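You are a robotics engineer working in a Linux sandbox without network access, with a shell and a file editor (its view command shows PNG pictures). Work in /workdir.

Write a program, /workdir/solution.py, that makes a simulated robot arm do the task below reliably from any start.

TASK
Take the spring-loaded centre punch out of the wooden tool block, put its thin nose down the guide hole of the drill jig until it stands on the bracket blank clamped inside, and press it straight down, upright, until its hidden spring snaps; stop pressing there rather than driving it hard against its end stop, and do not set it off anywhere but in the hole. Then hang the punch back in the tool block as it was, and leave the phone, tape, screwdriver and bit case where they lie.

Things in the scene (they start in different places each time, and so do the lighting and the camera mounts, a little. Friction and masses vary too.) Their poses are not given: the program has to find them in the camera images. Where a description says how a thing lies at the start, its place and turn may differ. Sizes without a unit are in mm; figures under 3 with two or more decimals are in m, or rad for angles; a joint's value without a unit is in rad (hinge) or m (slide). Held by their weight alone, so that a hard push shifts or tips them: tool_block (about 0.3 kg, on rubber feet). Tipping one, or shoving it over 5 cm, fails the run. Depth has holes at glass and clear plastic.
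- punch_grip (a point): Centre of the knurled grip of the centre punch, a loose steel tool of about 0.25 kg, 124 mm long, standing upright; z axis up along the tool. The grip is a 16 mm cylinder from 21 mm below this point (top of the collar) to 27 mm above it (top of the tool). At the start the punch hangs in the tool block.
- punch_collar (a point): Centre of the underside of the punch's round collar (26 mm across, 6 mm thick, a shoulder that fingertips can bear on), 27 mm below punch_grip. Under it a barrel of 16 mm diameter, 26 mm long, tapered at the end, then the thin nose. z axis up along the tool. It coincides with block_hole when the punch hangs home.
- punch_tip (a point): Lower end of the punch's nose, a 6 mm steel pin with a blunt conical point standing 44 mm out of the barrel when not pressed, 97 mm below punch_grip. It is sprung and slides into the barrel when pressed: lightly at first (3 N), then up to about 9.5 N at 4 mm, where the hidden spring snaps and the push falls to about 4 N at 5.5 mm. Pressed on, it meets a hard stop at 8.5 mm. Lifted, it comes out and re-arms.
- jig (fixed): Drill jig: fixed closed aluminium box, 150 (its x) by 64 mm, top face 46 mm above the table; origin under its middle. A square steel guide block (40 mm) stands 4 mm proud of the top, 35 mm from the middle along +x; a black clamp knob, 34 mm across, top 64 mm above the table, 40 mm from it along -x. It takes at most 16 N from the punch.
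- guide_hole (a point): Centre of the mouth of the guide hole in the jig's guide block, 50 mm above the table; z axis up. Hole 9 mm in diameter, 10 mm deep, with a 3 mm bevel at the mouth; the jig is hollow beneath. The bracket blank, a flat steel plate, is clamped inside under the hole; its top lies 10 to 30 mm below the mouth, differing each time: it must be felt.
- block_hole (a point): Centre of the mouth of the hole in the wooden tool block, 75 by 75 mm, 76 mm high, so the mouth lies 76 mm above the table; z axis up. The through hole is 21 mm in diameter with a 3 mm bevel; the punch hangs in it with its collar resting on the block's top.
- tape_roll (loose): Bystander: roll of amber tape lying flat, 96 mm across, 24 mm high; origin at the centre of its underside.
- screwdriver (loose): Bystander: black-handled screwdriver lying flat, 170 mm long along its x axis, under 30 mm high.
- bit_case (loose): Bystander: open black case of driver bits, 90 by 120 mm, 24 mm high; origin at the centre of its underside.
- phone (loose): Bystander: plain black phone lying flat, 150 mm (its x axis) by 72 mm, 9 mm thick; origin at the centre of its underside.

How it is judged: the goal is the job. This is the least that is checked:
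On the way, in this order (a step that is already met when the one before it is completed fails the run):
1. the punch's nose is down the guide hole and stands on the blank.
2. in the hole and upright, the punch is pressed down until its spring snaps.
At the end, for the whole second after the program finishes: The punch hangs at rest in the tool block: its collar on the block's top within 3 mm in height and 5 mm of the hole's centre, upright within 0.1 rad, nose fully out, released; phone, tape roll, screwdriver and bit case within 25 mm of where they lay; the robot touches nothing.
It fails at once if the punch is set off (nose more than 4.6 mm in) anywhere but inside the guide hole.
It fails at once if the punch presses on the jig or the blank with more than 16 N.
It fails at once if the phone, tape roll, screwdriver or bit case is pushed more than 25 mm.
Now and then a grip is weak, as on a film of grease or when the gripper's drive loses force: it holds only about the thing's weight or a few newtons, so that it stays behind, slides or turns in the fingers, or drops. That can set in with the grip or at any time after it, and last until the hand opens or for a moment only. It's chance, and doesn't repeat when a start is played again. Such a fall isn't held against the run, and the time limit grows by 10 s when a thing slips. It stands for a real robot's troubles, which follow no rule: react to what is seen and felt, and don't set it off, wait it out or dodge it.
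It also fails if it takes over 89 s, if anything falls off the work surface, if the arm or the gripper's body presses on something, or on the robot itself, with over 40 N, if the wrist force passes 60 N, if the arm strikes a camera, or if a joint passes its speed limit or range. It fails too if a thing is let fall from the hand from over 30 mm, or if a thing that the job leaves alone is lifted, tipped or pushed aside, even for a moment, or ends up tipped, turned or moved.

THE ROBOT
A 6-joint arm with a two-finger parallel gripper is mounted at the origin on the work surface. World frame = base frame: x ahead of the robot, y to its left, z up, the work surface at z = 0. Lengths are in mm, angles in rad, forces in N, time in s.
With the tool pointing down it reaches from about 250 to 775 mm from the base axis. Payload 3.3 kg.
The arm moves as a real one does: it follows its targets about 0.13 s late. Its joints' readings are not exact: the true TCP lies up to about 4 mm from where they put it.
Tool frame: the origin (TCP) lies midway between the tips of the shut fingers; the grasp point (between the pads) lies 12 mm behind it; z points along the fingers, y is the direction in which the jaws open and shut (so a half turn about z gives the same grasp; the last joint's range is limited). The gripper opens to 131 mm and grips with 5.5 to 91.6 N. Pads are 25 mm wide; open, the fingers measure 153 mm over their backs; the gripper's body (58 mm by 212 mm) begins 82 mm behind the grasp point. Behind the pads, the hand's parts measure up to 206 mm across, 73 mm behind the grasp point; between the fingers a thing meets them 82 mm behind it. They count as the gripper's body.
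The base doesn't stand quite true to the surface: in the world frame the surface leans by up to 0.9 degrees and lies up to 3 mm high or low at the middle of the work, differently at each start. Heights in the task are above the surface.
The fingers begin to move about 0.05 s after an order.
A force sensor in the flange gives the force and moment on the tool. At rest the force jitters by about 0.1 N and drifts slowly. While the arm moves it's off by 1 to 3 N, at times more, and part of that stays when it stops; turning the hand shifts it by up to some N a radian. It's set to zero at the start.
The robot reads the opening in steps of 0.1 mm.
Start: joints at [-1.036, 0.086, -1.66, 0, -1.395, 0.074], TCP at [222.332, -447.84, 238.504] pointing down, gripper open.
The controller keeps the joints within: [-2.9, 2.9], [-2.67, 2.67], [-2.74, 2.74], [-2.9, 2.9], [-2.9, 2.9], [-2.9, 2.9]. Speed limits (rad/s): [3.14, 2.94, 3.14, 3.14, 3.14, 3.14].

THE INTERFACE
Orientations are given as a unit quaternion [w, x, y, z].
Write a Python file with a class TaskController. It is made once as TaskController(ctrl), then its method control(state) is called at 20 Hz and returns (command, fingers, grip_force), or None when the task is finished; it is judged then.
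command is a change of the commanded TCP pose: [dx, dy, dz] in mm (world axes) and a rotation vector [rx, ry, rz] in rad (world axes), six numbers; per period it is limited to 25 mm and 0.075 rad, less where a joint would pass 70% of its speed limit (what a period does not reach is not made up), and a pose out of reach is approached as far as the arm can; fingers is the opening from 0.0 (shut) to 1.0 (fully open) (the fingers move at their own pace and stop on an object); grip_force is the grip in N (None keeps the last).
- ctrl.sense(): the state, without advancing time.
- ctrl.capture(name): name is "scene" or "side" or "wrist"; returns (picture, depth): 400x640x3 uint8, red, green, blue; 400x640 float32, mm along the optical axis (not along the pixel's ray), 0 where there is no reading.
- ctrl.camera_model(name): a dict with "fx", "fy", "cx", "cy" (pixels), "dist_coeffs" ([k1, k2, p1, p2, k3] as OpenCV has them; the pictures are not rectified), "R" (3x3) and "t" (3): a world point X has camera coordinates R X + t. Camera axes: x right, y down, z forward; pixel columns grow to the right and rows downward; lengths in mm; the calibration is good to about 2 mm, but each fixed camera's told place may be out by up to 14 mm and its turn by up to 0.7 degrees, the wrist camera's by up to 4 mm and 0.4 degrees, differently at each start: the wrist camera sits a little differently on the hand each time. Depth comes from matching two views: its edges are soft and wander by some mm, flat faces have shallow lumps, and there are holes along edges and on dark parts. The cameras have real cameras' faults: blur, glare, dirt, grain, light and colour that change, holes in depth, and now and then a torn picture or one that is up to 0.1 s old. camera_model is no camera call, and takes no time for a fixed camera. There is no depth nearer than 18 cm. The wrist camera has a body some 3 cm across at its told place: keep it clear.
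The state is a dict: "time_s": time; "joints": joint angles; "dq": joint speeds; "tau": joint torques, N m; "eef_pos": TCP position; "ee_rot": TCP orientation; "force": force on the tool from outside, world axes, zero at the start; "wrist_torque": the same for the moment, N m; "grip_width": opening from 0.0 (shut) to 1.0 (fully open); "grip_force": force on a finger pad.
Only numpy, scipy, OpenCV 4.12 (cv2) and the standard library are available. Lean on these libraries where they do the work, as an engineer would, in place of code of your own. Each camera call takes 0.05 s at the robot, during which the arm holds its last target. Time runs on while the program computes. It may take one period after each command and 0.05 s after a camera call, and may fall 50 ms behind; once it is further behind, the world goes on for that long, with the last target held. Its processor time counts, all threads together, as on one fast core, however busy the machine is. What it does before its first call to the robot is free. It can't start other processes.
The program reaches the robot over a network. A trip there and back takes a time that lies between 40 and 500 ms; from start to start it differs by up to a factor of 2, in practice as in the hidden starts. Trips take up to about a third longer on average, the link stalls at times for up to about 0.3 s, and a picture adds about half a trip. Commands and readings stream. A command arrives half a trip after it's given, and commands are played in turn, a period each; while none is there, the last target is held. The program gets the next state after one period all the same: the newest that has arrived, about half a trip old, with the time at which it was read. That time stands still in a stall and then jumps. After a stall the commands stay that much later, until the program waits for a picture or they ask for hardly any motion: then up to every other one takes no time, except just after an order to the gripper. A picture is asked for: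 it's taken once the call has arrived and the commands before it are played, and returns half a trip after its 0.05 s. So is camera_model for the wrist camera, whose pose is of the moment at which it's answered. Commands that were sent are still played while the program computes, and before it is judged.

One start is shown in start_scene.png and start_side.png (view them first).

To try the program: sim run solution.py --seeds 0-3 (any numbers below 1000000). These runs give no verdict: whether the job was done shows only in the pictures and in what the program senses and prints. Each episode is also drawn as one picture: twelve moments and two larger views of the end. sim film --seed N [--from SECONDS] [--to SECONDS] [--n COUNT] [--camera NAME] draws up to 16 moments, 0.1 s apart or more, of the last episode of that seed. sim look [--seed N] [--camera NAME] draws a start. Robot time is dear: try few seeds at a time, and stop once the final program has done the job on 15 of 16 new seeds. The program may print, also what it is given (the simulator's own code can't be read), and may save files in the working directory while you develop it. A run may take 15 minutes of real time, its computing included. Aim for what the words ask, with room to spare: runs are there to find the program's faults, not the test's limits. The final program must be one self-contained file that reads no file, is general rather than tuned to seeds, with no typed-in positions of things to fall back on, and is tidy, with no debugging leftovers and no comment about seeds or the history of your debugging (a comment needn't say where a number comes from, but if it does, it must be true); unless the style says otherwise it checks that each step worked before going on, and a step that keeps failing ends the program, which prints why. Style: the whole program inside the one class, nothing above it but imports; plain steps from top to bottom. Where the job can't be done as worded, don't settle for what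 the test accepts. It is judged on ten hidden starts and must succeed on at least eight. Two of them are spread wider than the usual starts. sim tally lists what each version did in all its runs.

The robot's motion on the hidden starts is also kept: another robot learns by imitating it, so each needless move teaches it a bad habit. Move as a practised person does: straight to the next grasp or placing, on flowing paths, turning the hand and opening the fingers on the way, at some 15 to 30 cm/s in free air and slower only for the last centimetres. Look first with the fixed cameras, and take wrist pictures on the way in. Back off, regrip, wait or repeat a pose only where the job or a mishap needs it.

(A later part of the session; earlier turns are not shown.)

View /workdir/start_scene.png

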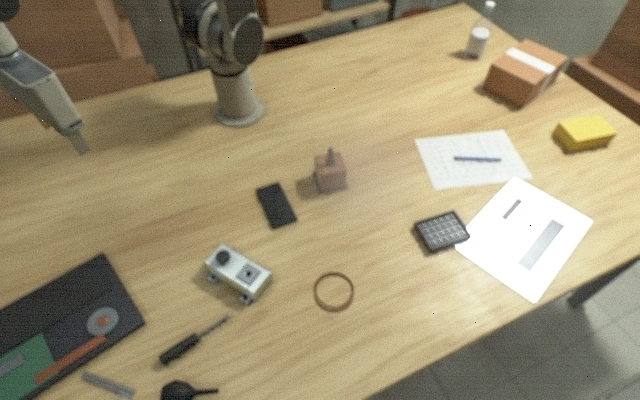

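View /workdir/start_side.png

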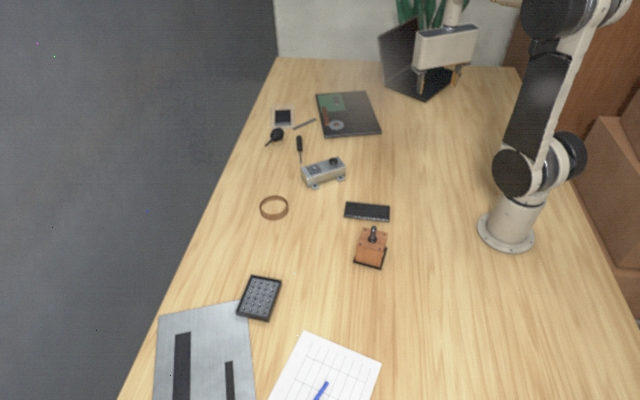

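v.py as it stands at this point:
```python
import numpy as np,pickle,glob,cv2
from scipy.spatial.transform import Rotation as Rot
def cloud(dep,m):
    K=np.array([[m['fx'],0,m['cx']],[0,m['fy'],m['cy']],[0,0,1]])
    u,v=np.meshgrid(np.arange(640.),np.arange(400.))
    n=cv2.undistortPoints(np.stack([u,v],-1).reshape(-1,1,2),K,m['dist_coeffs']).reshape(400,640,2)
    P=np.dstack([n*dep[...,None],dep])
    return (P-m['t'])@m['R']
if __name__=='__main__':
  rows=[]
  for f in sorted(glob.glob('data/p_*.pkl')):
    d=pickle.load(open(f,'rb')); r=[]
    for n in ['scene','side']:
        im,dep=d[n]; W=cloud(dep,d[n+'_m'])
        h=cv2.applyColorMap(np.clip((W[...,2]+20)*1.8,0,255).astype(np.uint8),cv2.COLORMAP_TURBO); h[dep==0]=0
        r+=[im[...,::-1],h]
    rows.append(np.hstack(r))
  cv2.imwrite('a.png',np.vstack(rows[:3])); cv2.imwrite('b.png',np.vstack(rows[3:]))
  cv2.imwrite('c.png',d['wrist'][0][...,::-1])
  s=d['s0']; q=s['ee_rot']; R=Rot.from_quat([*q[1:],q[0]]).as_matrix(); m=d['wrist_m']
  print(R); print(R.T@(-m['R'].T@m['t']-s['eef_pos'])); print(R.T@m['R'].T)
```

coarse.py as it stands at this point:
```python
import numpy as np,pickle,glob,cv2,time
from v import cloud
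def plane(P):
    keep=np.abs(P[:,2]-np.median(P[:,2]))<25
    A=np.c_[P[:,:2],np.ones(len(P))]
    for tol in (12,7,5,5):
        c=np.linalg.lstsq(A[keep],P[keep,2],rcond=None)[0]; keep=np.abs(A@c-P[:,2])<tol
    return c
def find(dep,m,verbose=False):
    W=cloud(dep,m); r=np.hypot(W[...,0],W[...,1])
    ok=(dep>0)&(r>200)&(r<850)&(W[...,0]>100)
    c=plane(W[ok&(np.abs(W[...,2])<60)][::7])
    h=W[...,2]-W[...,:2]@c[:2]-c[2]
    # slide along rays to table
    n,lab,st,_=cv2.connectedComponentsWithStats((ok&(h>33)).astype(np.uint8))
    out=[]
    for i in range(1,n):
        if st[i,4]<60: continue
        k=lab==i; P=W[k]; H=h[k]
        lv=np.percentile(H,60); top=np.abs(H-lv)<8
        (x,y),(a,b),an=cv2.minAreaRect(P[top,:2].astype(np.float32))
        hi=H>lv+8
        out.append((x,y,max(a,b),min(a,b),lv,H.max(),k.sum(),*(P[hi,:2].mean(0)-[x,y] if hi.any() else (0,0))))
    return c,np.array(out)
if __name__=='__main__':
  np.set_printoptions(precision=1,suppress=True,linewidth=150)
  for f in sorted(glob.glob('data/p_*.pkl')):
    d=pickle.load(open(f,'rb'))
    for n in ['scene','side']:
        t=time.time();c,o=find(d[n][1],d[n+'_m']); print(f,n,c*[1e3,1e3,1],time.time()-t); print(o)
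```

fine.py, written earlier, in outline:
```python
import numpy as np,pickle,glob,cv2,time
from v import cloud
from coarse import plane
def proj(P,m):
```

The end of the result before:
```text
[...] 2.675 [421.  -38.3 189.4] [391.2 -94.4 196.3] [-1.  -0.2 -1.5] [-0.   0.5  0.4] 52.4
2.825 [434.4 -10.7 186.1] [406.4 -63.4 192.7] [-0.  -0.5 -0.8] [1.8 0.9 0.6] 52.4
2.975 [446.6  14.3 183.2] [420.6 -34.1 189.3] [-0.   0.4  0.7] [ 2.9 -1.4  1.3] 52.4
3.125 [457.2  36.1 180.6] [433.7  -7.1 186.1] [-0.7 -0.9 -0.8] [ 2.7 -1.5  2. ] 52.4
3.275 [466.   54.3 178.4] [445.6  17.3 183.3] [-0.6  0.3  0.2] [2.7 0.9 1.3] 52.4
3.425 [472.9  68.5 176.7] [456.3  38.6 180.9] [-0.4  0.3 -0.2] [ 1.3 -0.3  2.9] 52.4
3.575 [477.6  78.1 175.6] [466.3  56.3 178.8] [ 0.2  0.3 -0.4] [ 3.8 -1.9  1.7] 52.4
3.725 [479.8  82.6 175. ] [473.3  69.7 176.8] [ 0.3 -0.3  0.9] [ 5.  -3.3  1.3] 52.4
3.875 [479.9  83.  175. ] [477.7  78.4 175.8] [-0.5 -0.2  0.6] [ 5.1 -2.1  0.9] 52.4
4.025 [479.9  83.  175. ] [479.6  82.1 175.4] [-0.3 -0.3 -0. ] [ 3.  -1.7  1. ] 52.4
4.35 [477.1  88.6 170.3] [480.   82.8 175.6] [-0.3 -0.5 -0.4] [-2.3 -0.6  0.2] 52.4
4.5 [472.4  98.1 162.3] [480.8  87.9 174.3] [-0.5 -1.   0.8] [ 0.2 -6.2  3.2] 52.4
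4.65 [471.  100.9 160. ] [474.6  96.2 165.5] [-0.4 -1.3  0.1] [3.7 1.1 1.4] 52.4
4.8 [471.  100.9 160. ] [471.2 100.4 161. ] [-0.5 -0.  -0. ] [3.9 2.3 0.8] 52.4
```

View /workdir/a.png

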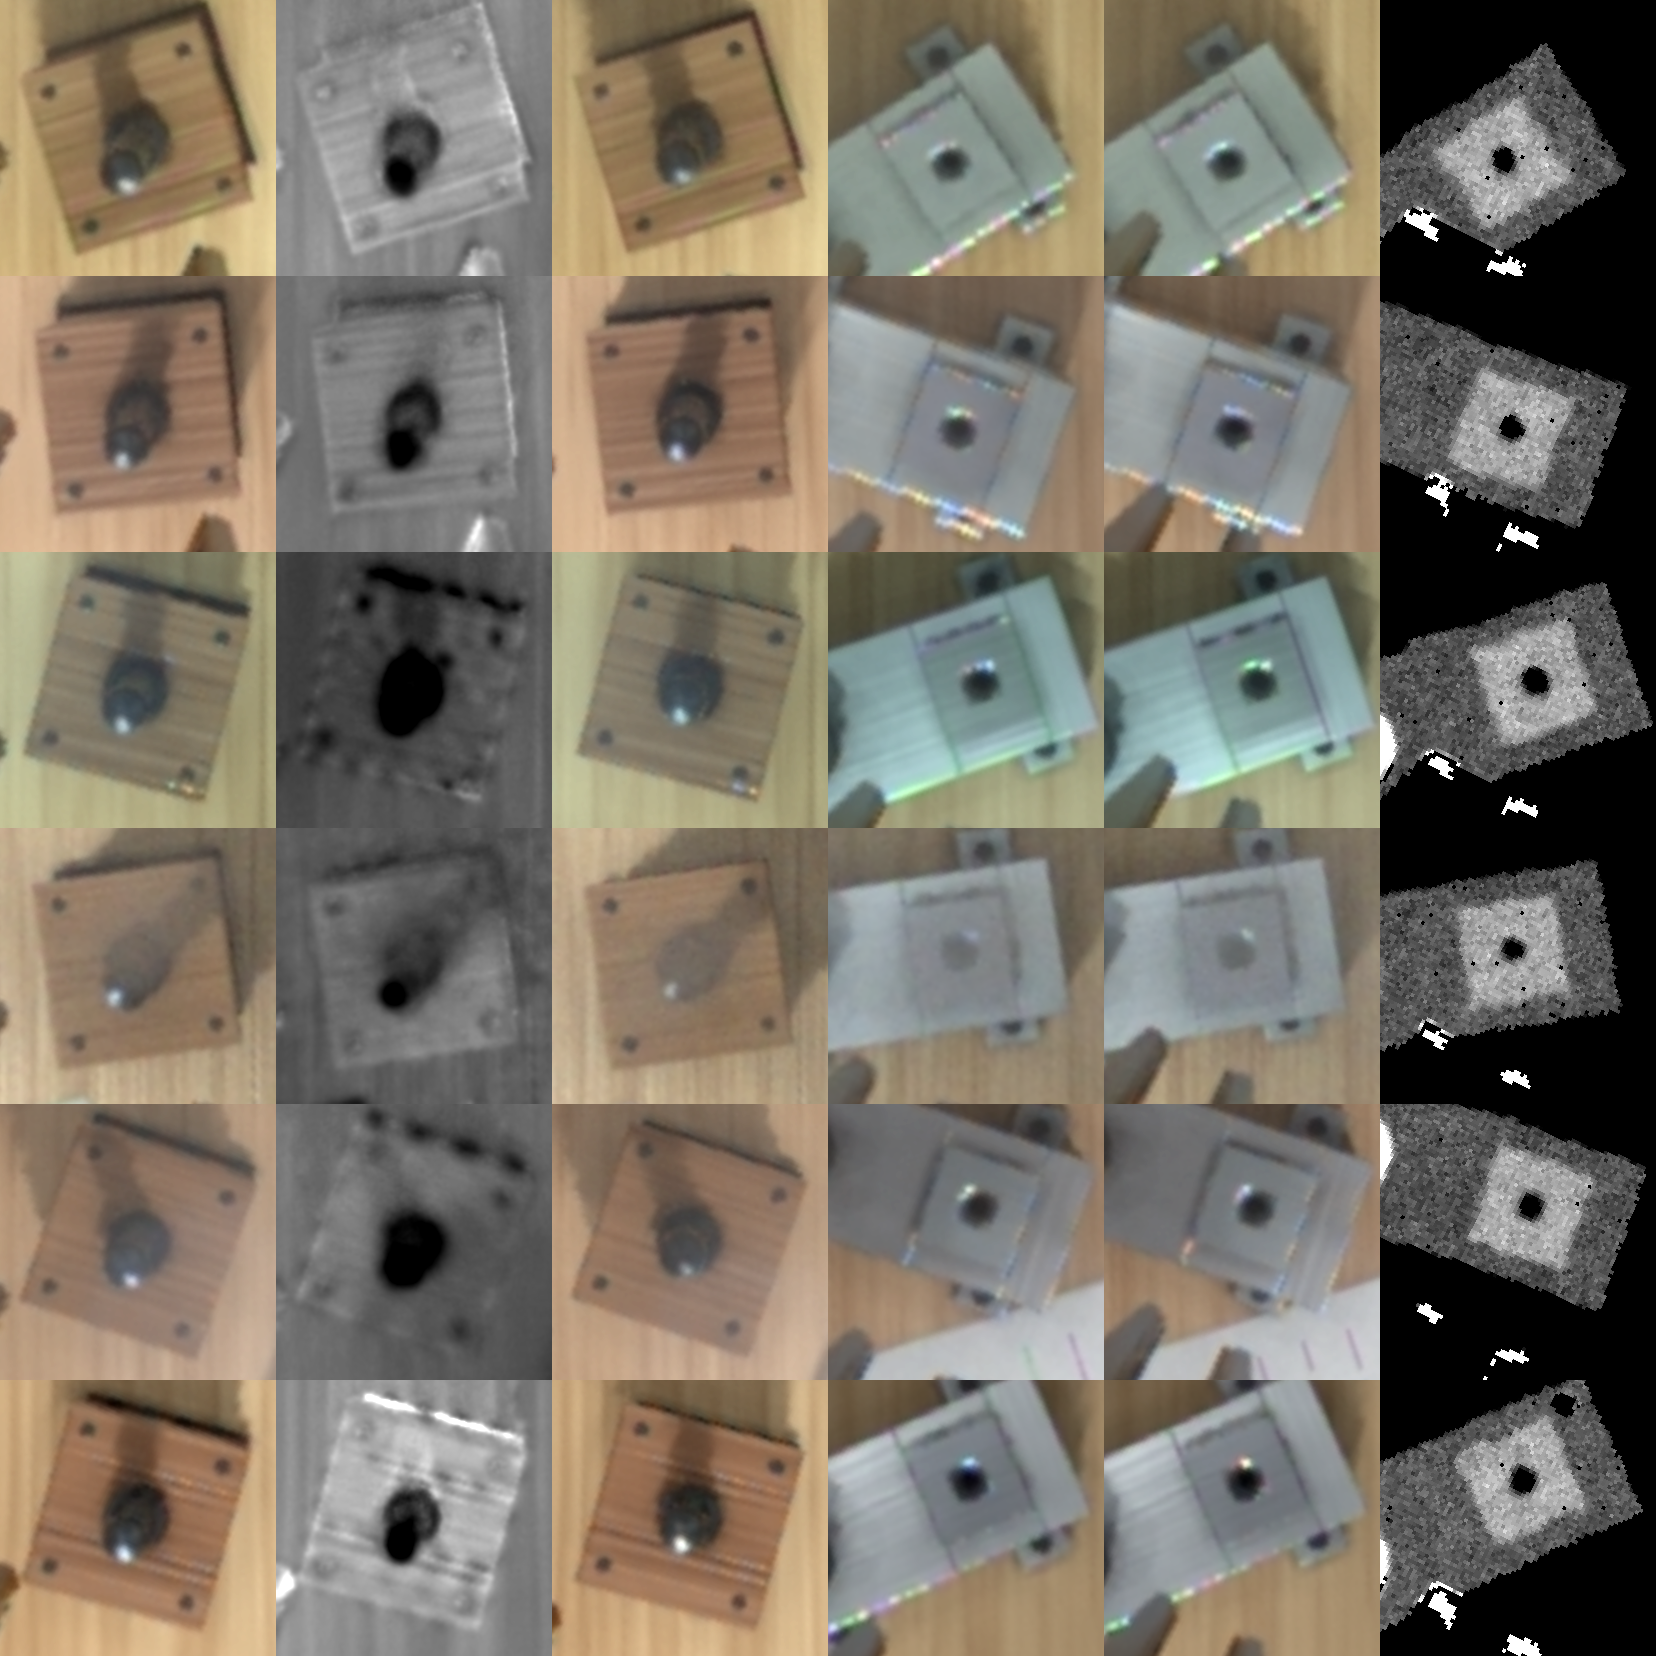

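```bash
cd /workdir; cat > fine2.py <<'E'
import numpy as np,pickle,glob,cv2,time
from v import cloud
from coarse import plane
from fine import proj,ortho
from scipy import ndimage as ni, optimize as op, special as sp
np.set_printoptions(precision=1,suppress=True,linewidth=170)
def big(k):
    k=ni.binary_opening(k,np.ones((2,2))); l,n=ni.label(k); return l==1+np.argmax(np.bincount(l.ravel())[1:])
def peak(R,c,half,res,around,rad):
    g=np.arange(-half,half+res/2,res); X,Y=np.meshgrid(g+c[0],g+c[1]); k=np.hypot(X-around[0],Y-around[1])<rad
    i=np.argmax(np.where(k,R,-1e9)); return np.array([X.flat[i],Y.flat[i]])
rows=[]
for f in sorted(glob.glob('data/q_*.pkl')):
    d=pickle.load(open(f,'rb')); r=[]
    for n in ['b1','b2','j1','j2']:
        (im,dep),m,s=d[n]; W=cloud(dep,m); g=d['B'][:2] if n[0]=='b' else d['J'][:2]
        rr=np.linalg.norm(W[...,:2]-g,axis=-1); ok=dep>0
        c=plane(W[ok&(rr<250)&(W[...,2]<30)][::5]); h=W[...,2]-W[...,:2]@c[:2]-c[2]
        H=76 if n[0]=='b' else 46
        k=big(ok&(rr<110)&(abs(h-H)<3)); (x,y),(a,b),an=cv2.minAreaRect(W[k,:2].astype(np.float32)); z=np.median(W[k,2]); C=np.array([x,y])
        if n[0]=='b':
            o=ortho(im,m,(x,y,z),55,.2).astype(np.float32).mean(-1); R=ni.gaussian_filter(o,15)-ni.gaussian_filter(o,7)
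            S=[peak(R,C,55,.2,C+39*np.array([np.cos(t),np.sin(t)]),6) for t in np.radians(an+45+90*np.arange(4))]
            top=ok&(rr<50)&(h>122)&(h<135)
            print(f,n,C,np.array([a,b]),'screws',np.mean(S,0)-C,np.linalg.norm(np.array(S)-np.mean(S,0),axis=1),'top',W[top,:2].mean(0)-C,h[top].max())
        else:
            k=big(ok&(rr<80)&(abs(h-50.5)<2.5)); (x,y),(a2,b2),an2=cv2.minAreaRect(W[k,:2].astype(np.float32)); G=np.array([x,y])
            # points on mouth plane
            cam=-m['R'].T@m['t']; Q=cam+(W-cam)*((z+4-cam[2])/(W[...,2]-cam[2]+1e-9))[...,None]
            near=ok&(np.linalg.norm(Q[...,:2]-G,axis=-1)<31)&(h>35)&(h<56); P=Q[near,:2]; hh=h[near]
            def res(p):
                u=(P-p[:2])@np.array([[np.cos(p[2]),-np.sin(p[2])],[np.sin(p[2]),np.cos(p[2])]])
                return (p[3]+4*np.prod(sp.expit((20-abs(u))/1.),1)-hh)[np.linalg.norm(P-G,axis=1)>10]
            p=op.least_squares(res,[*G,np.radians(an2),46],loss='soft_l1').x
            inn=np.linalg.norm(P-p[:2],axis=1)<9; w=np.clip(49.5-hh[inn],0,4); pit=w@P[inn]/w.sum()
            o=ortho(im,m,(x,y,z+4),30,.2).astype(np.float32).mean(-1); o=np.minimum(o,np.median(o[100:200,100:200])); R=-ni.gaussian_filter(o,14)
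            print(f,n,p[:2],'rect',G-p[:2],'pit',pit-p[:2],'rgb',peak(R,G,30,.2,G,6)-p[:2],'dist',np.linalg.norm(C-p[:2]).round(1),np.array([a,b,a2,b2]))
    rows.append(cv2.resize(d['b1'][0][0][205:265,237:397,::-1],None,fx=6,fy=6,interpolation=cv2.INTER_CUBIC))
rows2=[cv2.resize(pickle.load(open(f,'rb'))['wrist'][0][205:265,197:437,::-1],None,fx=4,fy=6,interpolation=cv2.INTER_CUBIC) for f in sorted(glob.glob('data/p_*.pkl'))]
cv2.imwrite('a.png',np.hstack([np.vstack(rows),np.vstack(rows2)]))
E
python3 fine2.py
```

View /workdir/a.png

```text
data/q_264349.pkl b1 [472.4 158.4] [74.5 75.1] screws [-0.5  0.1] [39.8 39.8 39.8 39.6] top [ 0.3 -1.2] 131.58496493746912
data/q_264349.pkl b2 [472.3 158.9] [74.4 74.4] screws [-0.4 -0.5] [39.6 39.7 39.7 39.6] top [ 0.2 -1.2] 131.4444914177074
data/q_264349.pkl j1 [ 443.8 -111.7] rect [-0.3  0.4] pit [-1.4 -0.2] rgb [-0.1  0.2] dist 35.4 [ 63.6 150.3  41.4  42.2]
data/q_264349.pkl j2 [ 443.6 -111.7] rect [-0.4  0.7] pit [ 0.8 -0.5] rgb [0.8 0.1] dist 32.7 [ 63.  146.8  40.9  41.8]
data/q_267875.pkl b1 [578.2 229.9] [75.5 73.3] screws [-0.7 -0.4] [39.7 39.4 39.8 39.6] top [ 0.3 -1.2] 131.3118943357195
data/q_267875.pkl b2 [577.8 230.3] [74.5 74.5] screws [-0.2 -0.6] [39.4 39.5 39.7 39.6] top [ 0.9 -1.2] 131.03398226068583
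data/q_267875.pkl j1 [ 664.2 -212.6] rect [0.5 0.4] pit [1.1 0.6] rgb [0.5 0.6] dist 34.7 [149.5  64.4  40.4  40.5]
data/q_267875.pkl j2 [ 664.4 -212.6] rect [-0.5  0.4] pit [0.5 0.5] rgb [0.1 0.2] dist 34.6 [149.7  64.2  39.2  42.8]
data/q_308683.pkl b1 [ 599.  -215.9] [73.5 75.7] screws [-0.3 -0.7] [40.  39.9 39.6 39.7] top [ 0.3 -2. ] 131.4943433865426
data/q_308683.pkl b2 [ 599.2 -215.5] [74.  73.8] screws [-0.2 -1.1] [39.7 39.6 39.6 39.7] top [ 0.4 -2.2] 131.69290240034812
data/q_308683.pkl j1 [427.  303.9] rect [-0.4 -0.3] pit [ 1.1 -0.8] rgb [-0.2 -0.1] dist 34.9 [ 63.8 149.6  41.5  41.3]
data/q_308683.pkl j2 [427.3 302.9] rect [0.6 0.3] pit [0.6 0.6] rgb [-0.   0.5] dist 35.2 [ 63.8 150.   41.5  42. ]
data/q_313414.pkl b1 [611.4 317.9] [73.8 74.4] screws [ 0.  -0.8] [39.6 39.6 40.1 39.5] top [ 1.  -0.9] 133.52665605303622
data/q_313414.pkl b2 [611.5 317.8] [74.5 74.3] screws [-0.1 -0.4] [39.8 39.4 39.7 39.4] top [ 0.9 -0.8] 130.26041718330237
data/q_313414.pkl j1 [ 670. -250.] rect [-0.3  0.1] pit [ 0.4 -0.6] rgb [-0.3  0.5] dist 35.3 [ 63.8 150.   40.6  39.7]
data/q_313414.pkl j2 [ 670.2 -249.9] rect [-0.1  0.1] pit [-0.2 -0.6] rgb [-0.1  1.1] dist 34.9 [ 63.6 149.   41.6  40.3]
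data/q_317632.pkl b1 [ 653.5 -292.5] [75.  74.7] screws [ 0. -0.] [39.4 39.8 39.4 39.6] top [ 1.3 -0.4] 131.47760499393897
data/q_317632.pkl b2 [ 653.9 -291.6] [74. 74.] screws [-0.3 -1. ] [39.4 39.6 39.7 40. ] top [ 0.2 -1.1] 134.43783384416903
data/q_317632.pkl j1 [509.3 360.6] rect [0.1 0.4] pit [ 0.8 -0.6] rgb [0.9 0.4] dist 35.0 [150.1  62.5  39.8  40.1]
data/q_317632.pkl j2 [510.  360.7] rect [-0.3 -0. ] pit [-0.1 -0.6] rgb [0.5 0.2] dist 35.0 [149.4  64.   40.   41.3]
data/q_334747.pkl b1 [485.3  64.8] [74.6 74.5] screws [-0.5 -0.8] [40.  40.2 39.8 39.7] top [ 1.1 -1.6] 133.62504064968854
data/q_334747.pkl b2 [484.9  64.8] [73.9 73.9] screws [-0.1 -0.8] [39.8 39.8 39.7 39.8] top [ 1.  -1.4] 132.79688236995366
data/q_334747.pkl j1 [ 569.2 -267. ] rect [-0.7  0.6] pit [-0.6  0.1] rgb [0.1 0.8] dist 35.1 [ 63.7 150.   39.9  42.8]
data/q_334747.pkl j2 [ 569.5 -267. ] rect [-0.4  0.6] pit [ 0.3 -0.2] rgb [-0.   0.4] dist 34.9 [ 63.9 149.5  41.5  43.4]
```

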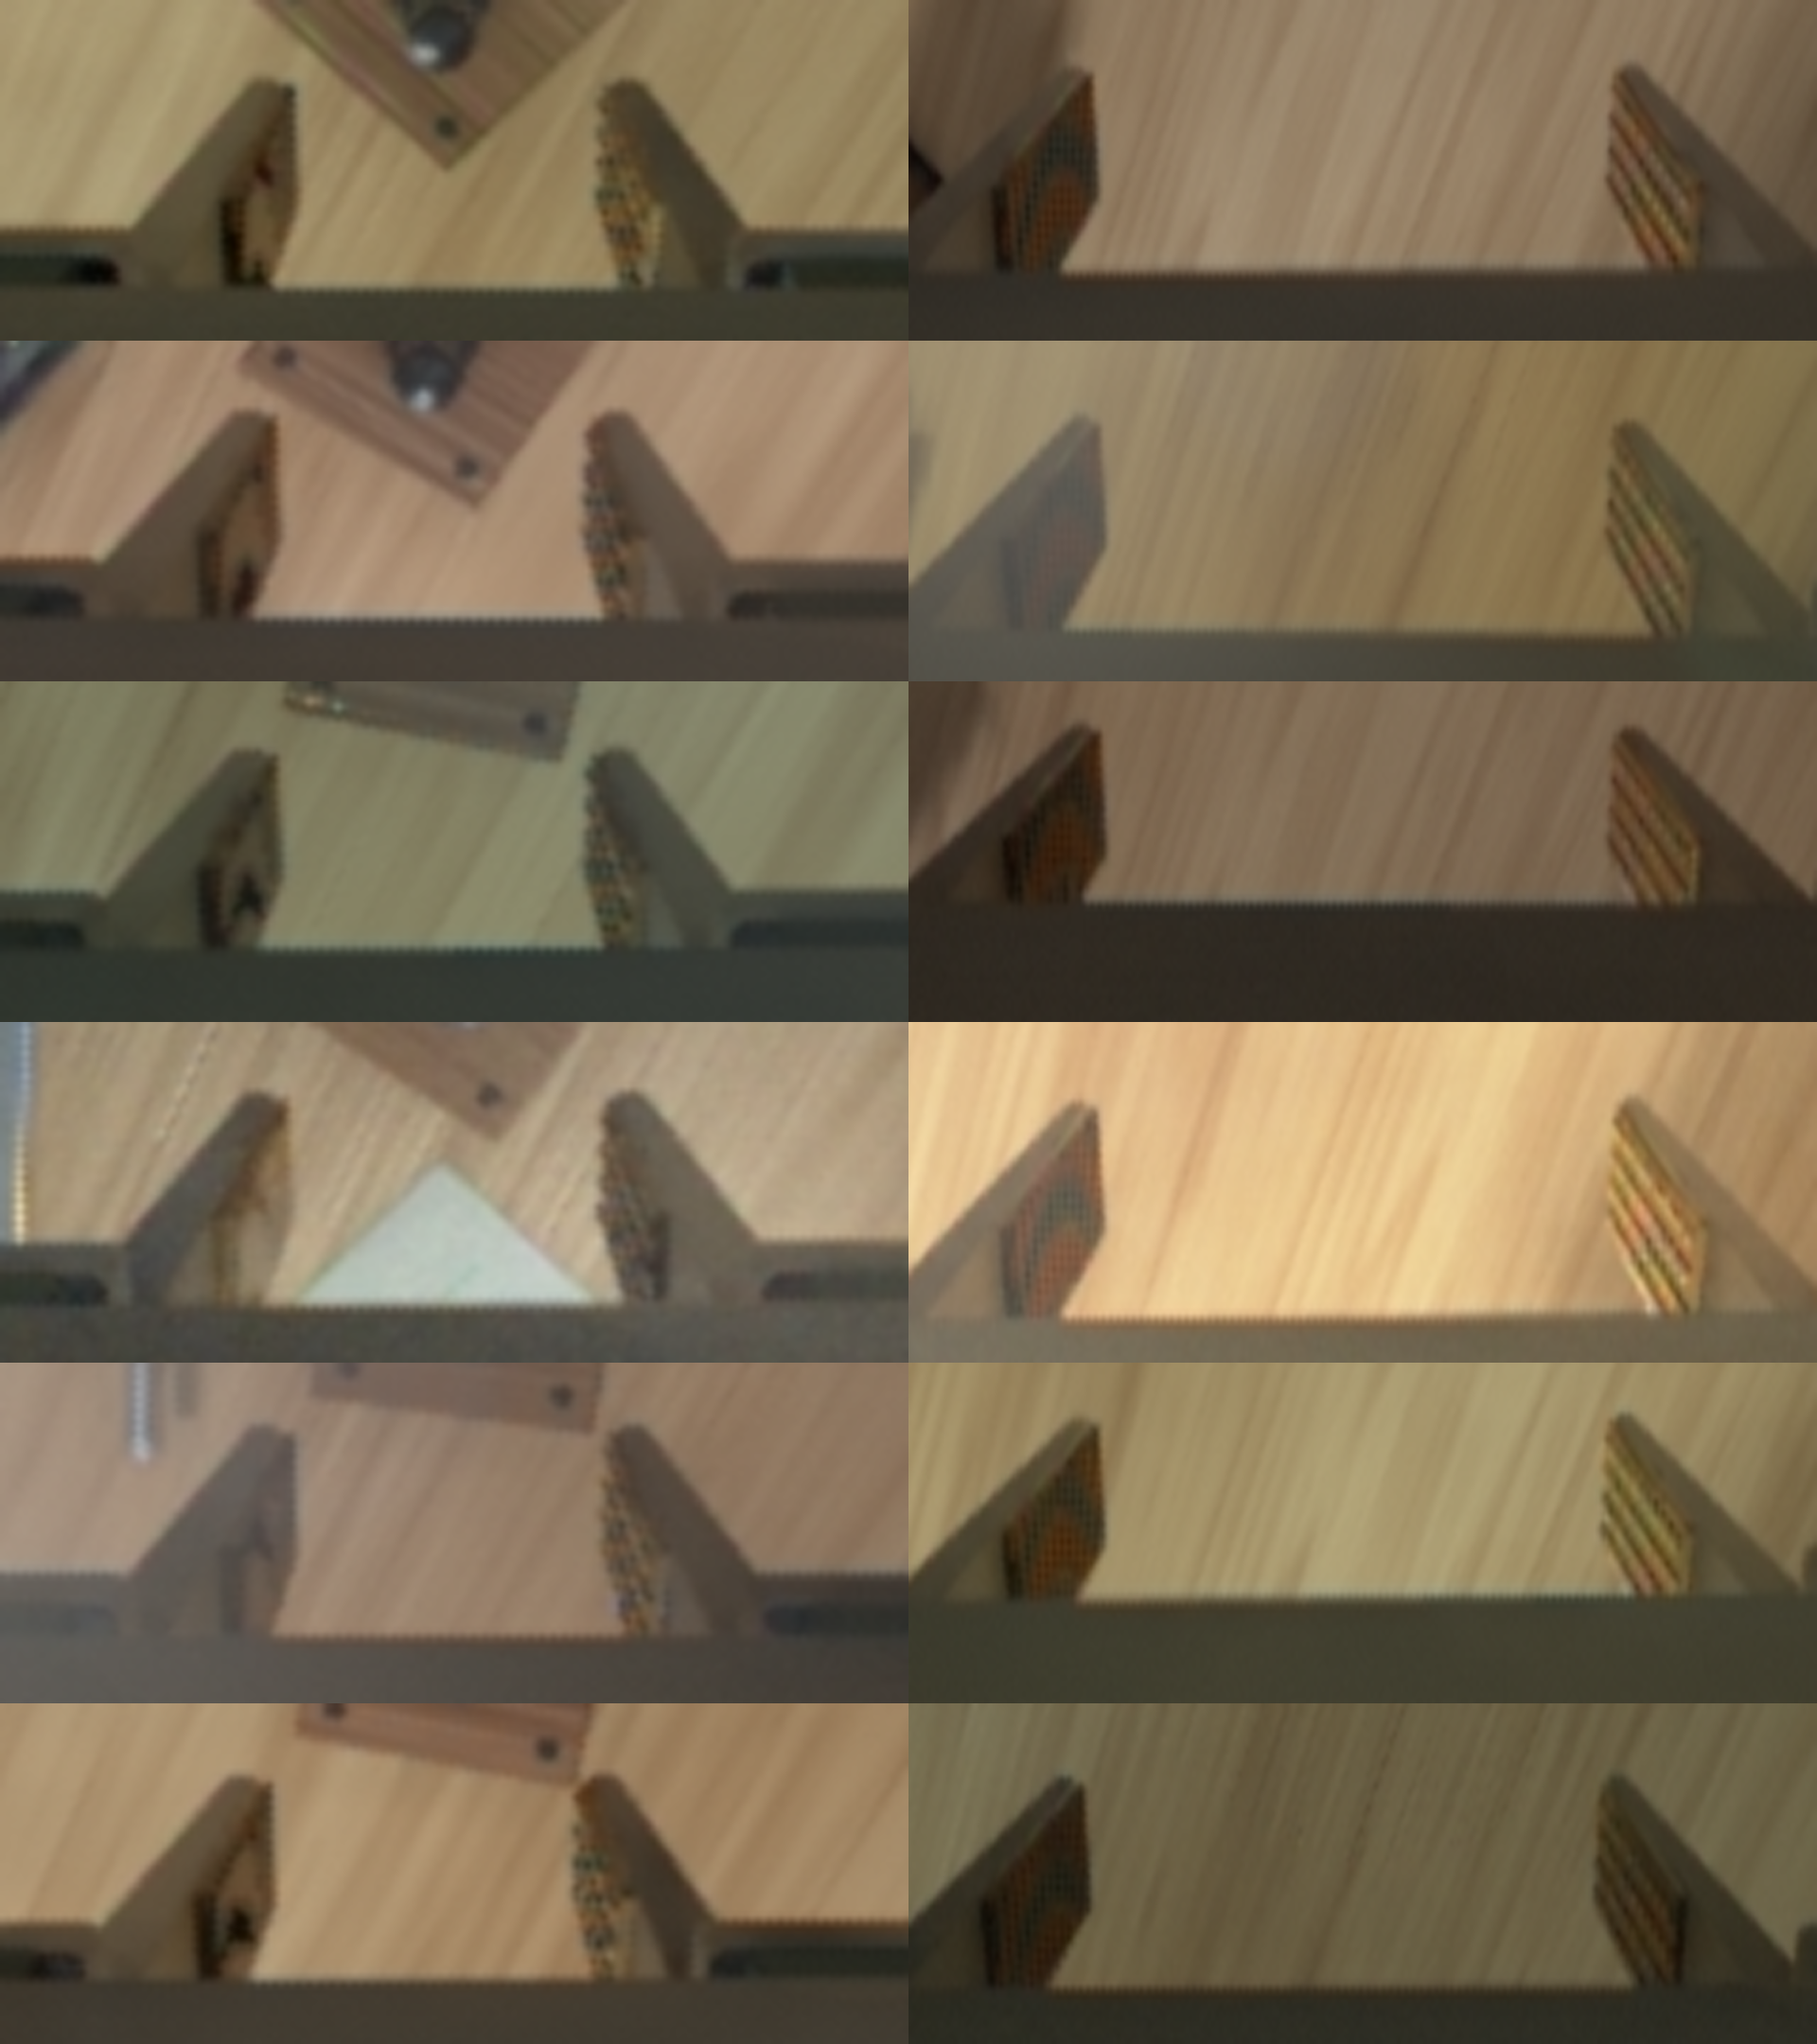

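```bash
cd /workdir; cat > fing.py <<'E'
import numpy as np,pickle,glob,cv2
from v import cloud,Rot
from fine import proj
from scipy import ndimage as ni
np.set_printoptions(precision=2,suppress=True,linewidth=170)
rows=[]
def cal(im,dep,m,s):
    q=s['ee_rot']; R=Rot.from_quat([*q[1:],q[0]]).as_matrix(); w=s['grip_width']*131/2
    y=np.arange(-w-30,w+30.01,.2); y-=y.mean(); z=np.arange(-40,6,1.); Y,Z=np.meshgrid(y,z)
    o=cv2.remap(im,proj(np.dstack([0*Y+12.5,Y,Z])@R.T+s['eef_pos'],m),None,cv2.INTER_CUBIC)
    g=ni.gaussian_filter1d(np.log(o.mean(-1)+10),4,axis=1,order=1); g=np.tanh(g/np.percentile(abs(g),95))
    g[:,abs(y)<w-5]=0
    sh=np.arange(-60,61); sc=np.array([-(g*np.roll(g[:,::-1],k,1)).sum() for k in sh])/(g*g).sum()
    T=(cloud(dep,m)-s['eef_pos'])@R; k=(dep>0)&(abs(T[...,2])<15)&(abs(abs(T[...,1])-w-3)<8)&(abs(T[...,0])<20)
    return sh[sc.argmax()]*.1,sc.max(),np.percentile(T[k,2],[50,80]),np.median(T[k,0]),o
for f in sorted(glob.glob('data/q_*.pkl')):
    d=pickle.load(open(f,'rb')); r=[]
    for n in ['b1','b2','j1','j2']:
        (im,dep),m,s=d[n]; o=cal(im,dep,m,s); print(f,n,*[np.round(x,2) for x in o[:4]]); r.append(cv2.resize(o[4],(480,200)))
    rows.append(np.hstack(r))
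cv2.imwrite('a.png',np.vstack(rows)[...,::-1])
for f in sorted(glob.glob('data/p_*.pkl')):
    d=pickle.load(open(f,'rb')); o=cal(*d['wrist'],d['wrist_m'],d['s0']); print(f,*[np.round(x,2) for x in o[:4]])
E
python3 fing.py
```

```text
data/q_264349.pkl b1 0.8 0.65 [-7.58 -2.37] 7.02
data/q_264349.pkl b2 0.9 0.66 [-8.22 -3.9 ] 7.33
data/q_264349.pkl j1 6.0 0.14 [-7.61 -4.64] 7.2
data/q_264349.pkl j2 0.7 0.37 [-7.15 -3.41] 6.77
data/q_267875.pkl b1 -1.3 0.7 [-8.23 -1.51] 9.72
data/q_267875.pkl b2 -1.4 0.74 [-9.28 -4.21] 9.86
data/q_267875.pkl j1 -1.4 0.85 [-9.57 -5.05] 10.14
data/q_267875.pkl j2 -1.3 0.69 [-9.76 -5.98] 10.15
data/q_308683.pkl b1 -1.2 0.72 [-8.26 -3.9 ] 8.68
data/q_308683.pkl b2 -1.3 0.78 [-8.18 -0.46] 8.65
data/q_308683.pkl j1 -1.5 0.49 [-9.36 -6.15] 10.68
data/q_308683.pkl j2 -1.4 0.47 [-9.34 -4.78] 10.51
data/q_313414.pkl b1 0.5 0.84 [-8.72 -3.04] 10.81
data/q_313414.pkl b2 0.5 0.8 [-9.51 -3.84] 10.8
data/q_313414.pkl j1 0.6 0.6 [-7.73 -4.64] 10.77
data/q_313414.pkl j2 0.6 0.56 [-7.31 -0.99] 10.53
data/q_317632.pkl b1 1.2 0.64 [-7.16  0.54] 9.57
data/q_317632.pkl b2 1.1 0.74 [-7.71 -3.47] 10.26
data/q_317632.pkl j1 1.1 0.8 [-7.63 -2.24] 10.04
data/q_317632.pkl j2 1.1 0.75 [-8.28 -1.17] 10.62
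data/q_334747.pkl b1 -2.5 0.48 [-6.78 -2.5 ] 7.83
data/q_334747.pkl b2 -2.5 0.52 [-7.01 -2.06] 7.09
data/q_334747.pkl j1 -2.5 0.43 [-7.04 -4.12] 9.08
data/q_334747.pkl j2 -2.8 0.47 [-7.06 -3.98] 8.88
data/p_286097.pkl 0.0 0.34 [-9.98 -7.06] 0.11
data/p_287497.pkl -0.2 0.48 [-9.02 -5.4 ] 0.21
data/p_293856.pkl 0.0 0.46 [-8.33 -4.54] 4.84
data/p_295374.pkl 1.0 0.4 [-9.74 -6.23] 0.41
data/p_295667.pkl 0.0 0.57 [-7.34 -2.92] 2.45
data/p_321385.pkl -3.0 0.55 [-9.63 -6.77] 1.11
```

```bash
cd /workdir; cat > solution.py <<'E'
import cv2
import numpy as np
from scipy import ndimage, optimize, special
from scipy.spatial.transform import Rotation


class TaskController:
    DT = 0.05
    FULL_OPENING = 131.0
    UP = np.array([0.0, 0.0, 1.0])

    def __init__(self, ctrl):
        self.ctrl = ctrl
        self.state = ctrl.sense()
        self.pos, self.rot = self.tcp(), self.tcp_rot()
        self.opening, self.grip = self.FULL_OPENING, 60.0
        self.rays = {}
        self.camera_shift = 0.0
        self.steps = self.job()

    def control(self, state):
        self.state = state
        try:
            return next(self.steps, None)
        except RuntimeError as why:
            print("Stopped:", why)
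            return None

    def mark(self, *a):
        pass

    def job(self):
        model = self.ctrl.camera_model("wrist")
        self.mount = (model, model["R"] @ self.rot.as_matrix(), model["R"] @ self.pos + model["t"])
        block0, jig, guide = self.survey()
        ex = self.rot.apply([1, 0, 0])
        self.opening = 50
        yield from self.move([block0 - 20 * ex + 85 * self.UP], arc=0)
        view = yield from self.look()
        self.calibrate(view)
        view = self.wrist_view(view["picture"], view["depth"])
        block, normal = self.find_block(view, block0)
        self.mark("block", block, block0, normal, self.camera_shift)
        upright = Rotation.align_vectors([-normal], [self.rot.apply([0, 0, 1])])[0] * self.rot
        guide = guide + (block - block0) * [1, 1, 0]
        grasp = block + 10 * normal
        yield from self.move([grasp + 55 * normal, grasp], rot=upright, speed=150, corner=12)
        yield from self.settle()
        self.mark("close")
        self.opening = 0
        for _ in range(10):
            yield self.order()
        yield from self.look()
        self.mark("lift")
        hover = guide - 22 * ex + 115 * self.UP
        yield from self.move([grasp + 115 * normal, hover], corner=35)
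        view = yield from self.look()
        hole = self.find_guide(view, guide, jig)
        self.mark("hole", hole, guide)
        mouth = hole + 80 * normal
        yield from self.move([mouth + 15 * normal, mouth + 5 * normal], speed=100, corner=8)
        yield from self.look()
        self.mark("insert")
        zero = self.state["force"].copy()
        touch = None
        for _ in range(200):
            push = self.state["force"] - zero
            depth = (mouth - self.tcp()) @ normal
            if push[2] > 2.3 and touch is None:
                touch = depth
                self.mark("touch", depth)
                if depth < 7:
                    break
            goal = min(depth + 2.4, 38 if touch is None else touch + 6.3)
            step = np.clip(goal - (mouth - self.pos) @ normal, 0, 0.5)
            if touch is not None and depth > touch + 6.1 or push[2] > 13:
                break
            yield self.order(-step * normal)
        self.mark("pressed")
        for _ in range(5):
            yield self.order()
        yield from self.move([mouth + 65 * normal, grasp + 105 * normal, grasp], corner=22, end=(20, 40))
        yield from self.settle()
        self.mark("release")
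        self.opening = 50
        for _ in range(6):
            yield self.order()
        yield from self.move([grasp + 80 * normal])
        yield from self.look()

    # ---- motion

    def tcp(self):
        return np.array(self.state["eef_pos"], float)

    def tcp_rot(self):
        return Rotation.from_quat(np.roll(self.state["ee_rot"], -1))

    def order(self, step=(0.0, 0.0, 0.0), turn=(0.0, 0.0, 0.0)):
        self.pos = self.pos + step
        self.rot = Rotation.from_rotvec(turn) * self.rot
        return np.r_[step, turn], self.opening / self.FULL_OPENING, self.grip

    def move(self, points, rot=None, speed=280.0, corner=25.0, end=(0, 0), arc=0):
        accel = 700.0
        knots = [self.pos, *points]
        path = [knots[0]]
        u = np.linspace(0, 1, 20)[:, None]
        for a, b, c in zip(knots, knots[1:], knots[2:]):
            p, q = (b + (n - b) * min(0.5, corner / (np.linalg.norm(n - b) + 1e-9)) for n in (a, c))
            path.extend((1 - u) ** 2 * p + 2 * u * (1 - u) * b + u ** 2 * q)
        path = np.array(path + [knots[-1]])
        along = np.r_[0, np.cumsum(np.linalg.norm(np.diff(path, axis=0), axis=1))]
        s = np.linspace(0, along[-1] + 1e-6, int(along[-1] / 2) + 5)
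        path = np.stack([np.interp(s, along, x) for x in path.T], 1)
        bend = np.linalg.norm(np.diff(path, 2, axis=0), axis=1) / s[1] ** 2
        v = np.r_[0, np.minimum(speed, np.sqrt(1.5 * accel / (bend + 1e-9))), 0]
        v = np.where(s[-1] - s < end[0], np.minimum(v, end[1]), v)
        v = np.sqrt(np.min(v ** 2 + 2 * accel * np.abs(s[:, None] - s), axis=1))
        t = np.r_[0, np.cumsum(2 * s[1] / (v[1:] + v[:-1]))]
        turn = np.zeros(3) if rot is None else (rot * self.rot.inv()).as_rotvec()
        n = int(max(t[-1], 1.5 * np.linalg.norm(turn)) / self.DT) + 1
        ticks = np.linspace(0, 1, n + 1)
        route = np.stack([np.interp(ticks * t[-1], t, x) for x in path.T], 1)
        for step, share in zip(np.diff(route, axis=0), np.diff(ticks ** 2 * (3 - 2 * ticks))):
            yield self.order(step, share * turn)

    def settle(self):
        for _ in range(30):
            if np.linalg.norm(self.tcp() - self.pos) < 1.5 and np.abs(self.state["dq"]).max() < 0.015:
                return
            yield self.order()

    # ---- vision

    def view(self, name, picture, depth, model):
        if name not in self.rays:
            K = np.array([[model["fx"], 0, model["cx"]], [0, model["fy"], model["cy"]], [0, 0, 1]])
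            pixels = np.mgrid[:depth.shape[0], :depth.shape[1]][::-1].reshape(2, -1).T.astype(np.float32)
            flat = cv2.undistortPoints(pixels[:, None], K, np.asarray(model["dist_coeffs"]))
            self.rays[name] = np.dstack([flat.reshape(*depth.shape, 2), np.ones_like(depth)])
        points = (self.rays[name] * depth[..., None] - np.float32(model["t"])) @ np.float32(model["R"])
        return {"picture": picture, "depth": depth, "model": model, "points": points, "valid": depth > 0,
                "eye": -model["R"].T @ model["t"]}

    def wrist_view(self, picture, depth):
        model, R, t = self.mount
        t = t + R[:, 1] * self.camera_shift
        R = R @ self.tcp_rot().as_matrix().T
        return self.view("wrist", picture, depth, {**model, "R": R, "t": t - R @ self.tcp()})

    def look(self):
        yield from self.settle()
        picture, depth = self.ctrl.capture("wrist")
        self.state = self.ctrl.sense()
        return self.wrist_view(picture, depth)

    @staticmethod
    def sample(view, points):
        m = view["model"]
        c = points @ m["R"].T + m["t"]
        pixels = c[..., :2] / c[..., 2:] * [m["fx"], m["fy"]] + [m["cx"], m["cy"]]
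        return cv2.remap(view["picture"], pixels.astype(np.float32), None, cv2.INTER_CUBIC)

    def calibrate(self, view):
        half = self.state["grip_width"] * self.FULL_OPENING / 2
        y, z = np.meshgrid(np.arange(-300, 301) * 0.2, np.arange(-40, 6))
        front = np.dstack([np.full_like(y, 12.5), y, z]) @ self.tcp_rot().as_matrix().T + self.tcp()
        edges = ndimage.gaussian_filter1d(np.log(self.sample(view, front).mean(-1) + 10), 4, axis=1, order=1)
        edges = np.tanh(edges / np.percentile(np.abs(edges), 95)) * (np.abs(y) > half - 5)
        shifts = np.arange(-60, 61)
        match = [-(edges * np.roll(edges[:, ::-1], k, 1)).sum() / (edges ** 2).sum() for k in shifts]
        self.camera_shift += 0.1 * shifts[np.argmax(match)]

    @staticmethod
    def table(view, region):
        points = view["points"]
        low = points[region & view["valid"] & (np.abs(points[..., 2]) < 60)][::7].astype(float)
        A = np.c_[low[:, :2], np.ones(len(low))]
        keep = np.abs(low[:, 2] - np.median(low[:, 2])) < 25
        for tolerance in (12, 7, 5, 3, 3):
            plane = np.linalg.lstsq(A[keep], low[keep, 2], rcond=None)[0]
            keep = np.abs(A @ plane - low[:, 2]) < tolerance
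        return plane, points[..., 2] - points[..., :2] @ plane[:2] - plane[2]

    @staticmethod
    def blobs(mask, least):
        mask = ndimage.binary_opening(mask, np.ones((2, 2)))
        count, labels, stats, _ = cv2.connectedComponentsWithStats(mask.astype(np.uint8))
        return [labels == i for i in np.argsort(-stats[:, 4]) if i and stats[i, 4] >= least]

    @staticmethod
    def rectangle(points):
        centre, size, angle = cv2.minAreaRect(np.float32(points[:, :2]))
        return np.array(centre), np.sort(size)[::-1], np.radians(angle + 90 * (size[1] > size[0]))

    def survey(self):
        blocks, jigs = [], []
        for name in ("scene", "side"):
            view = self.view(name, *self.ctrl.capture(name), self.ctrl.camera_model(name))
            points = view["points"]
            reach = np.hypot(points[..., 0], points[..., 1])
            region = view["valid"] & (reach > 200) & (reach < 880) & (points[..., 0] > 50)
            _, height = self.table(view, region)
            for blob in self.blobs(region & (height > 33), 100):
                p, h = points[blob], height[blob]
                level = np.percentile(h, 60)
                top, raised = np.abs(h - level) < 8, h > level + 8
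                centre, size, angle = self.rectangle(p[top])
                if raised.sum() < 3:
                    continue
                knob = p[raised, :2].mean(0) - centre
                axis = np.array([np.cos(angle), np.sin(angle)])
                axis *= -np.sign(axis @ knob)
                blocks.append((np.abs(size - [79, 73]).sum() + 2 * abs(level - 75), [*centre, 76]))
                jigs.append((np.abs(size - [152, 67]).sum() + 2 * abs(level - 46), [*centre, 46, *(centre + 35 * axis), 50]))
        found = []
        for c in (blocks, jigs):
            c.sort(key=lambda x: x[0])
            found.append(np.mean([p for e, p in c if e < 30 and np.linalg.norm(np.subtract(p, c[0][1])) < 70], 0))
        return found[0], found[1][:3], found[1][3:]

    def find_block(self, view, near):
        points = view["points"]
        distance = np.linalg.norm(points[..., :2] - np.float32(near[:2]), axis=-1)
        plane, height = self.table(view, distance < 250)
        top = self.blobs(view["valid"] & (distance < 110) & (np.abs(height - 76) < 3), 500)[0]
        centre, size, _ = self.rectangle(points[top])
        normal = np.r_[-plane[:2], 1]
        normal /= np.linalg.norm(normal)
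        return np.r_[centre, centre @ plane[:2] + plane[2] + np.median(height[top])], normal

    def find_guide(self, view, near, jig):
        points = view["points"]
        distance = np.linalg.norm(points[..., :2] - np.float32(near[:2]), axis=-1)
        plane, height = self.table(view, distance < 250)
        top = self.blobs(view["valid"] & (distance < 60) & (np.abs(height - 50.5) < 2.5), 200)[0]
        centre, size, angle = self.rectangle(points[top])
        radius = np.linalg.norm(points[..., :2] - np.float32(centre), axis=-1)
        use = view["valid"] & (radius > 10) & (radius < 31) & (np.abs(height - 48) < 6)
        xy, h = points[use, :2], height[use]

        def misfit(p):
            u = (xy - p[:2]) @ [[np.cos(p[2]), -np.sin(p[2])], [np.sin(p[2]), np.cos(p[2])]]
            return p[3] - 4 + 4 * special.expit(20 - np.abs(u)).prod(1) - h

        p = optimize.least_squares(misfit, [*centre, angle, 50], loss="soft_l1").x
        return np.r_[p[:2], p[:2] @ plane[:2] + plane[2] + p[3]]
E
cat > devtail.py <<'E'

import pickle, os
_Base = TaskController
class _Rec:
    def __init__(s, c, o): s.c=c; s.o=o
    def sense(s): return s.c.sense()
    def camera_model(s,n):
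        m=s.c.camera_model(n); s.o.rec['models'][n]=m; return m
    def capture(s,n):
        r=s.c.capture(n); s.o.rec['pics'].append((n,r,s.c.sense(),s.o.camera_shift)); return r
class TaskController(_Base):
    def __init__(s, ctrl):
        s.rec={'pics':[],'models':{},'log':[],'marks':[]}
        super().__init__(_Rec(ctrl,s))
    def mark(s,*a):
        np.set_printoptions(precision=2,suppress=True,linewidth=170)
        print('%.2f'%s.state['time_s'],*[np.round(x,3) if not isinstance(x,(str,type(None))) else x for x in a]); s.rec['marks'].append((len(s.rec['log']),a))
    def control(s, st):
        try: r=super().control(st)
        except Exception:
            import traceback; print(traceback.format_exc()); r=None
        s.rec['log'].append((s.pos.copy(),st,s.opening))
        if r is None:
            s.rec['mount']=s.mount
            k='%s_%d'%(TAG,int(abs(s.rec['models']['scene']['t'][0])*1000)); print('key',k)
            pickle.dump(s.rec,open('data/%s.pkl'%k,'wb'))
        return r
E
cat > go.sh <<'E'
#!/bin/bash
(cat solution.py; echo "TAG='$1'"; cat devtail.py; [ -n "$3" ] && cat $3) > dev.py; sim run dev.py --seeds $2
E
chmod +x go.sh; ./go.sh r 0-3
```

```text
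seed 0: ran (1.57 s, 0.05 s of it while the program computed)
  peaks (forces smoothed over 0.04 s; joint_speed as a share of its limit): {'wrist_N': 0.02, 'joint_speed': 0.0}
  printed:
    Traceback (most recent call last):
      File "/workdir/dev.py", line 268, in control
        try: r=super().control(st)
               ~~~~~~~~~~~~~~~^^^^
      File "/workdir/dev.py", line 24, in control
        return next(self.steps, None)
      File "/workdir/dev.py", line 35, in job
        block0, jig, guide = self.survey()
                             ~~~~~~~~~~~^^
      File "/workdir/dev.py", line 209, in survey
        centre, size, angle = self.rectangle(p[top])
                              ~~~~~~~~~~~~~~^^^^^^^^
      File "/workdir/dev.py", line 194, in rectangle
        centre, size, angle = cv2.minAreaRect(np.float32(points[:, :2]))
                              ~~~~~~~~~~~~~~~^^^^^^^^^^^^^^^^^^^^^^^^^^^
    cv2.error: OpenCV(4.12.0) /io/opencv/modules/imgproc/src/convhull.cpp:143: error: (-215:Assertion failed) total >= 0 && (depth == CV_32F || depth == CV_32S) in function 'convexHull'
    
    
    key r_295374
seed 1: ran (1.52 s, 0.05 s of it while the program computed)
  peaks (forces smoothed over 0.04 s; joint_speed as a share of its limit): {'wrist_N': 0.02, 'joint_speed': 0.0}
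  printed:
    Traceback (most recent call last):
      File "/workdir/dev.py", line 268, in control
        try: r=super().control(st)
               ~~~~~~~~~~~~~~~^^^^
      File "/workdir/dev.py", line 24, in control
        return next(self.steps, None)
      File "/workdir/dev.py", line 35, in job
        block0, jig, guide = self.survey()
                             ~~~~~~~~~~~^^
      File "/workdir/dev.py", line 209, in survey
        centre, size, angle = self.rectangle(p[top])
                              ~~~~~~~~~~~~~~^^^^^^^^
      File "/workdir/dev.py", line 194, in rectangle
        centre, size, angle = cv2.minAreaRect(np.float32(points[:, :2]))
                              ~~~~~~~~~~~~~~~^^^^^^^^^^^^^^^^^^^^^^^^^^^
    cv2.error: OpenCV(4.12.0) /io/opencv/modules/imgproc/src/convhull.cpp:143: error: (-215:Assertion failed) total >= 0 && (depth == CV_32F || depth == CV_32S) in function 'convexHull'
    
    
    key r_321385
seed 2: ran (1.57 s, 0.06 s of it while the program computed)
  peaks (forces smoothed over 0.04 s; joint_speed as a share of its limit): {'wrist_N': 0.02, 'joint_speed': 0.0}
  printed:
    Traceback (most recent call last):
      File "/workdir/dev.py", line 268, in control
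        try: r=super().control(st)
               ~~~~~~~~~~~~~~~^^^^
      File "/workdir/dev.py", line 24, in control
        return next(self.steps, None)
      File "/workdir/dev.py", line 35, in job
        block0, jig, guide = self.survey()
                             ~~~~~~~~~~~^^
      File "/workdir/dev.py", line 209, in survey
        centre, size, angle = self.rectangle(p[top])
                              ~~~~~~~~~~~~~~^^^^^^^^
      File "/workdir/dev.py", line 194, in rectangle
        centre, size, angle = cv2.minAreaRect(np.float32(points[:, :2]))
                              ~~~~~~~~~~~~~~~^^^^^^^^^^^^^^^^^^^^^^^^^^^
    cv2.error: OpenCV(4.12.0) /io/opencv/modules/imgproc/src/convhull.cpp:143: error: (-215:Assertion failed) total >= 0 && (depth == CV_32F || depth == CV_32S) in function 'convexHull'
    
    
    key r_287497
seed 3: ran (1.57 s, 0.06 s of it while the program computed)
  peaks (forces smoothed over 0.04 s; joint_speed as a share of its limit): {'wrist_N': 0.02, 'joint_speed': 0.0}
  printed:
    Traceback (most recent call last):
      File "/workdir/dev.py", line 268, in control
        try: r=super().control(st)
               ~~~~~~~~~~~~~~~^^^^
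      File "/workdir/dev.py", line 24, in control
        return next(self.steps, None)
      File "/workdir/dev.py", line 35, in job
        block0, jig, guide = self.survey()
                             ~~~~~~~~~~~^^
      File "/workdir/dev.py", line 209, in survey
        centre, size, angle = self.rectangle(p[top])
                              ~~~~~~~~~~~~~~^^^^^^^^
      File "/workdir/dev.py", line 194, in rectangle
        centre, size, angle = cv2.minAreaRect(np.float32(points[:, :2]))
                              ~~~~~~~~~~~~~~~^^^^^^^^^^^^^^^^^^^^^^^^^^^
    cv2.error: OpenCV(4.12.0) /io/opencv/modules/imgproc/src/convhull.cpp:143: error: (-215:Assertion failed) total >= 0 && (depth == CV_32F || depth == CV_32S) in function 'convexHull'
    
    
    key r_286097
4 run
```

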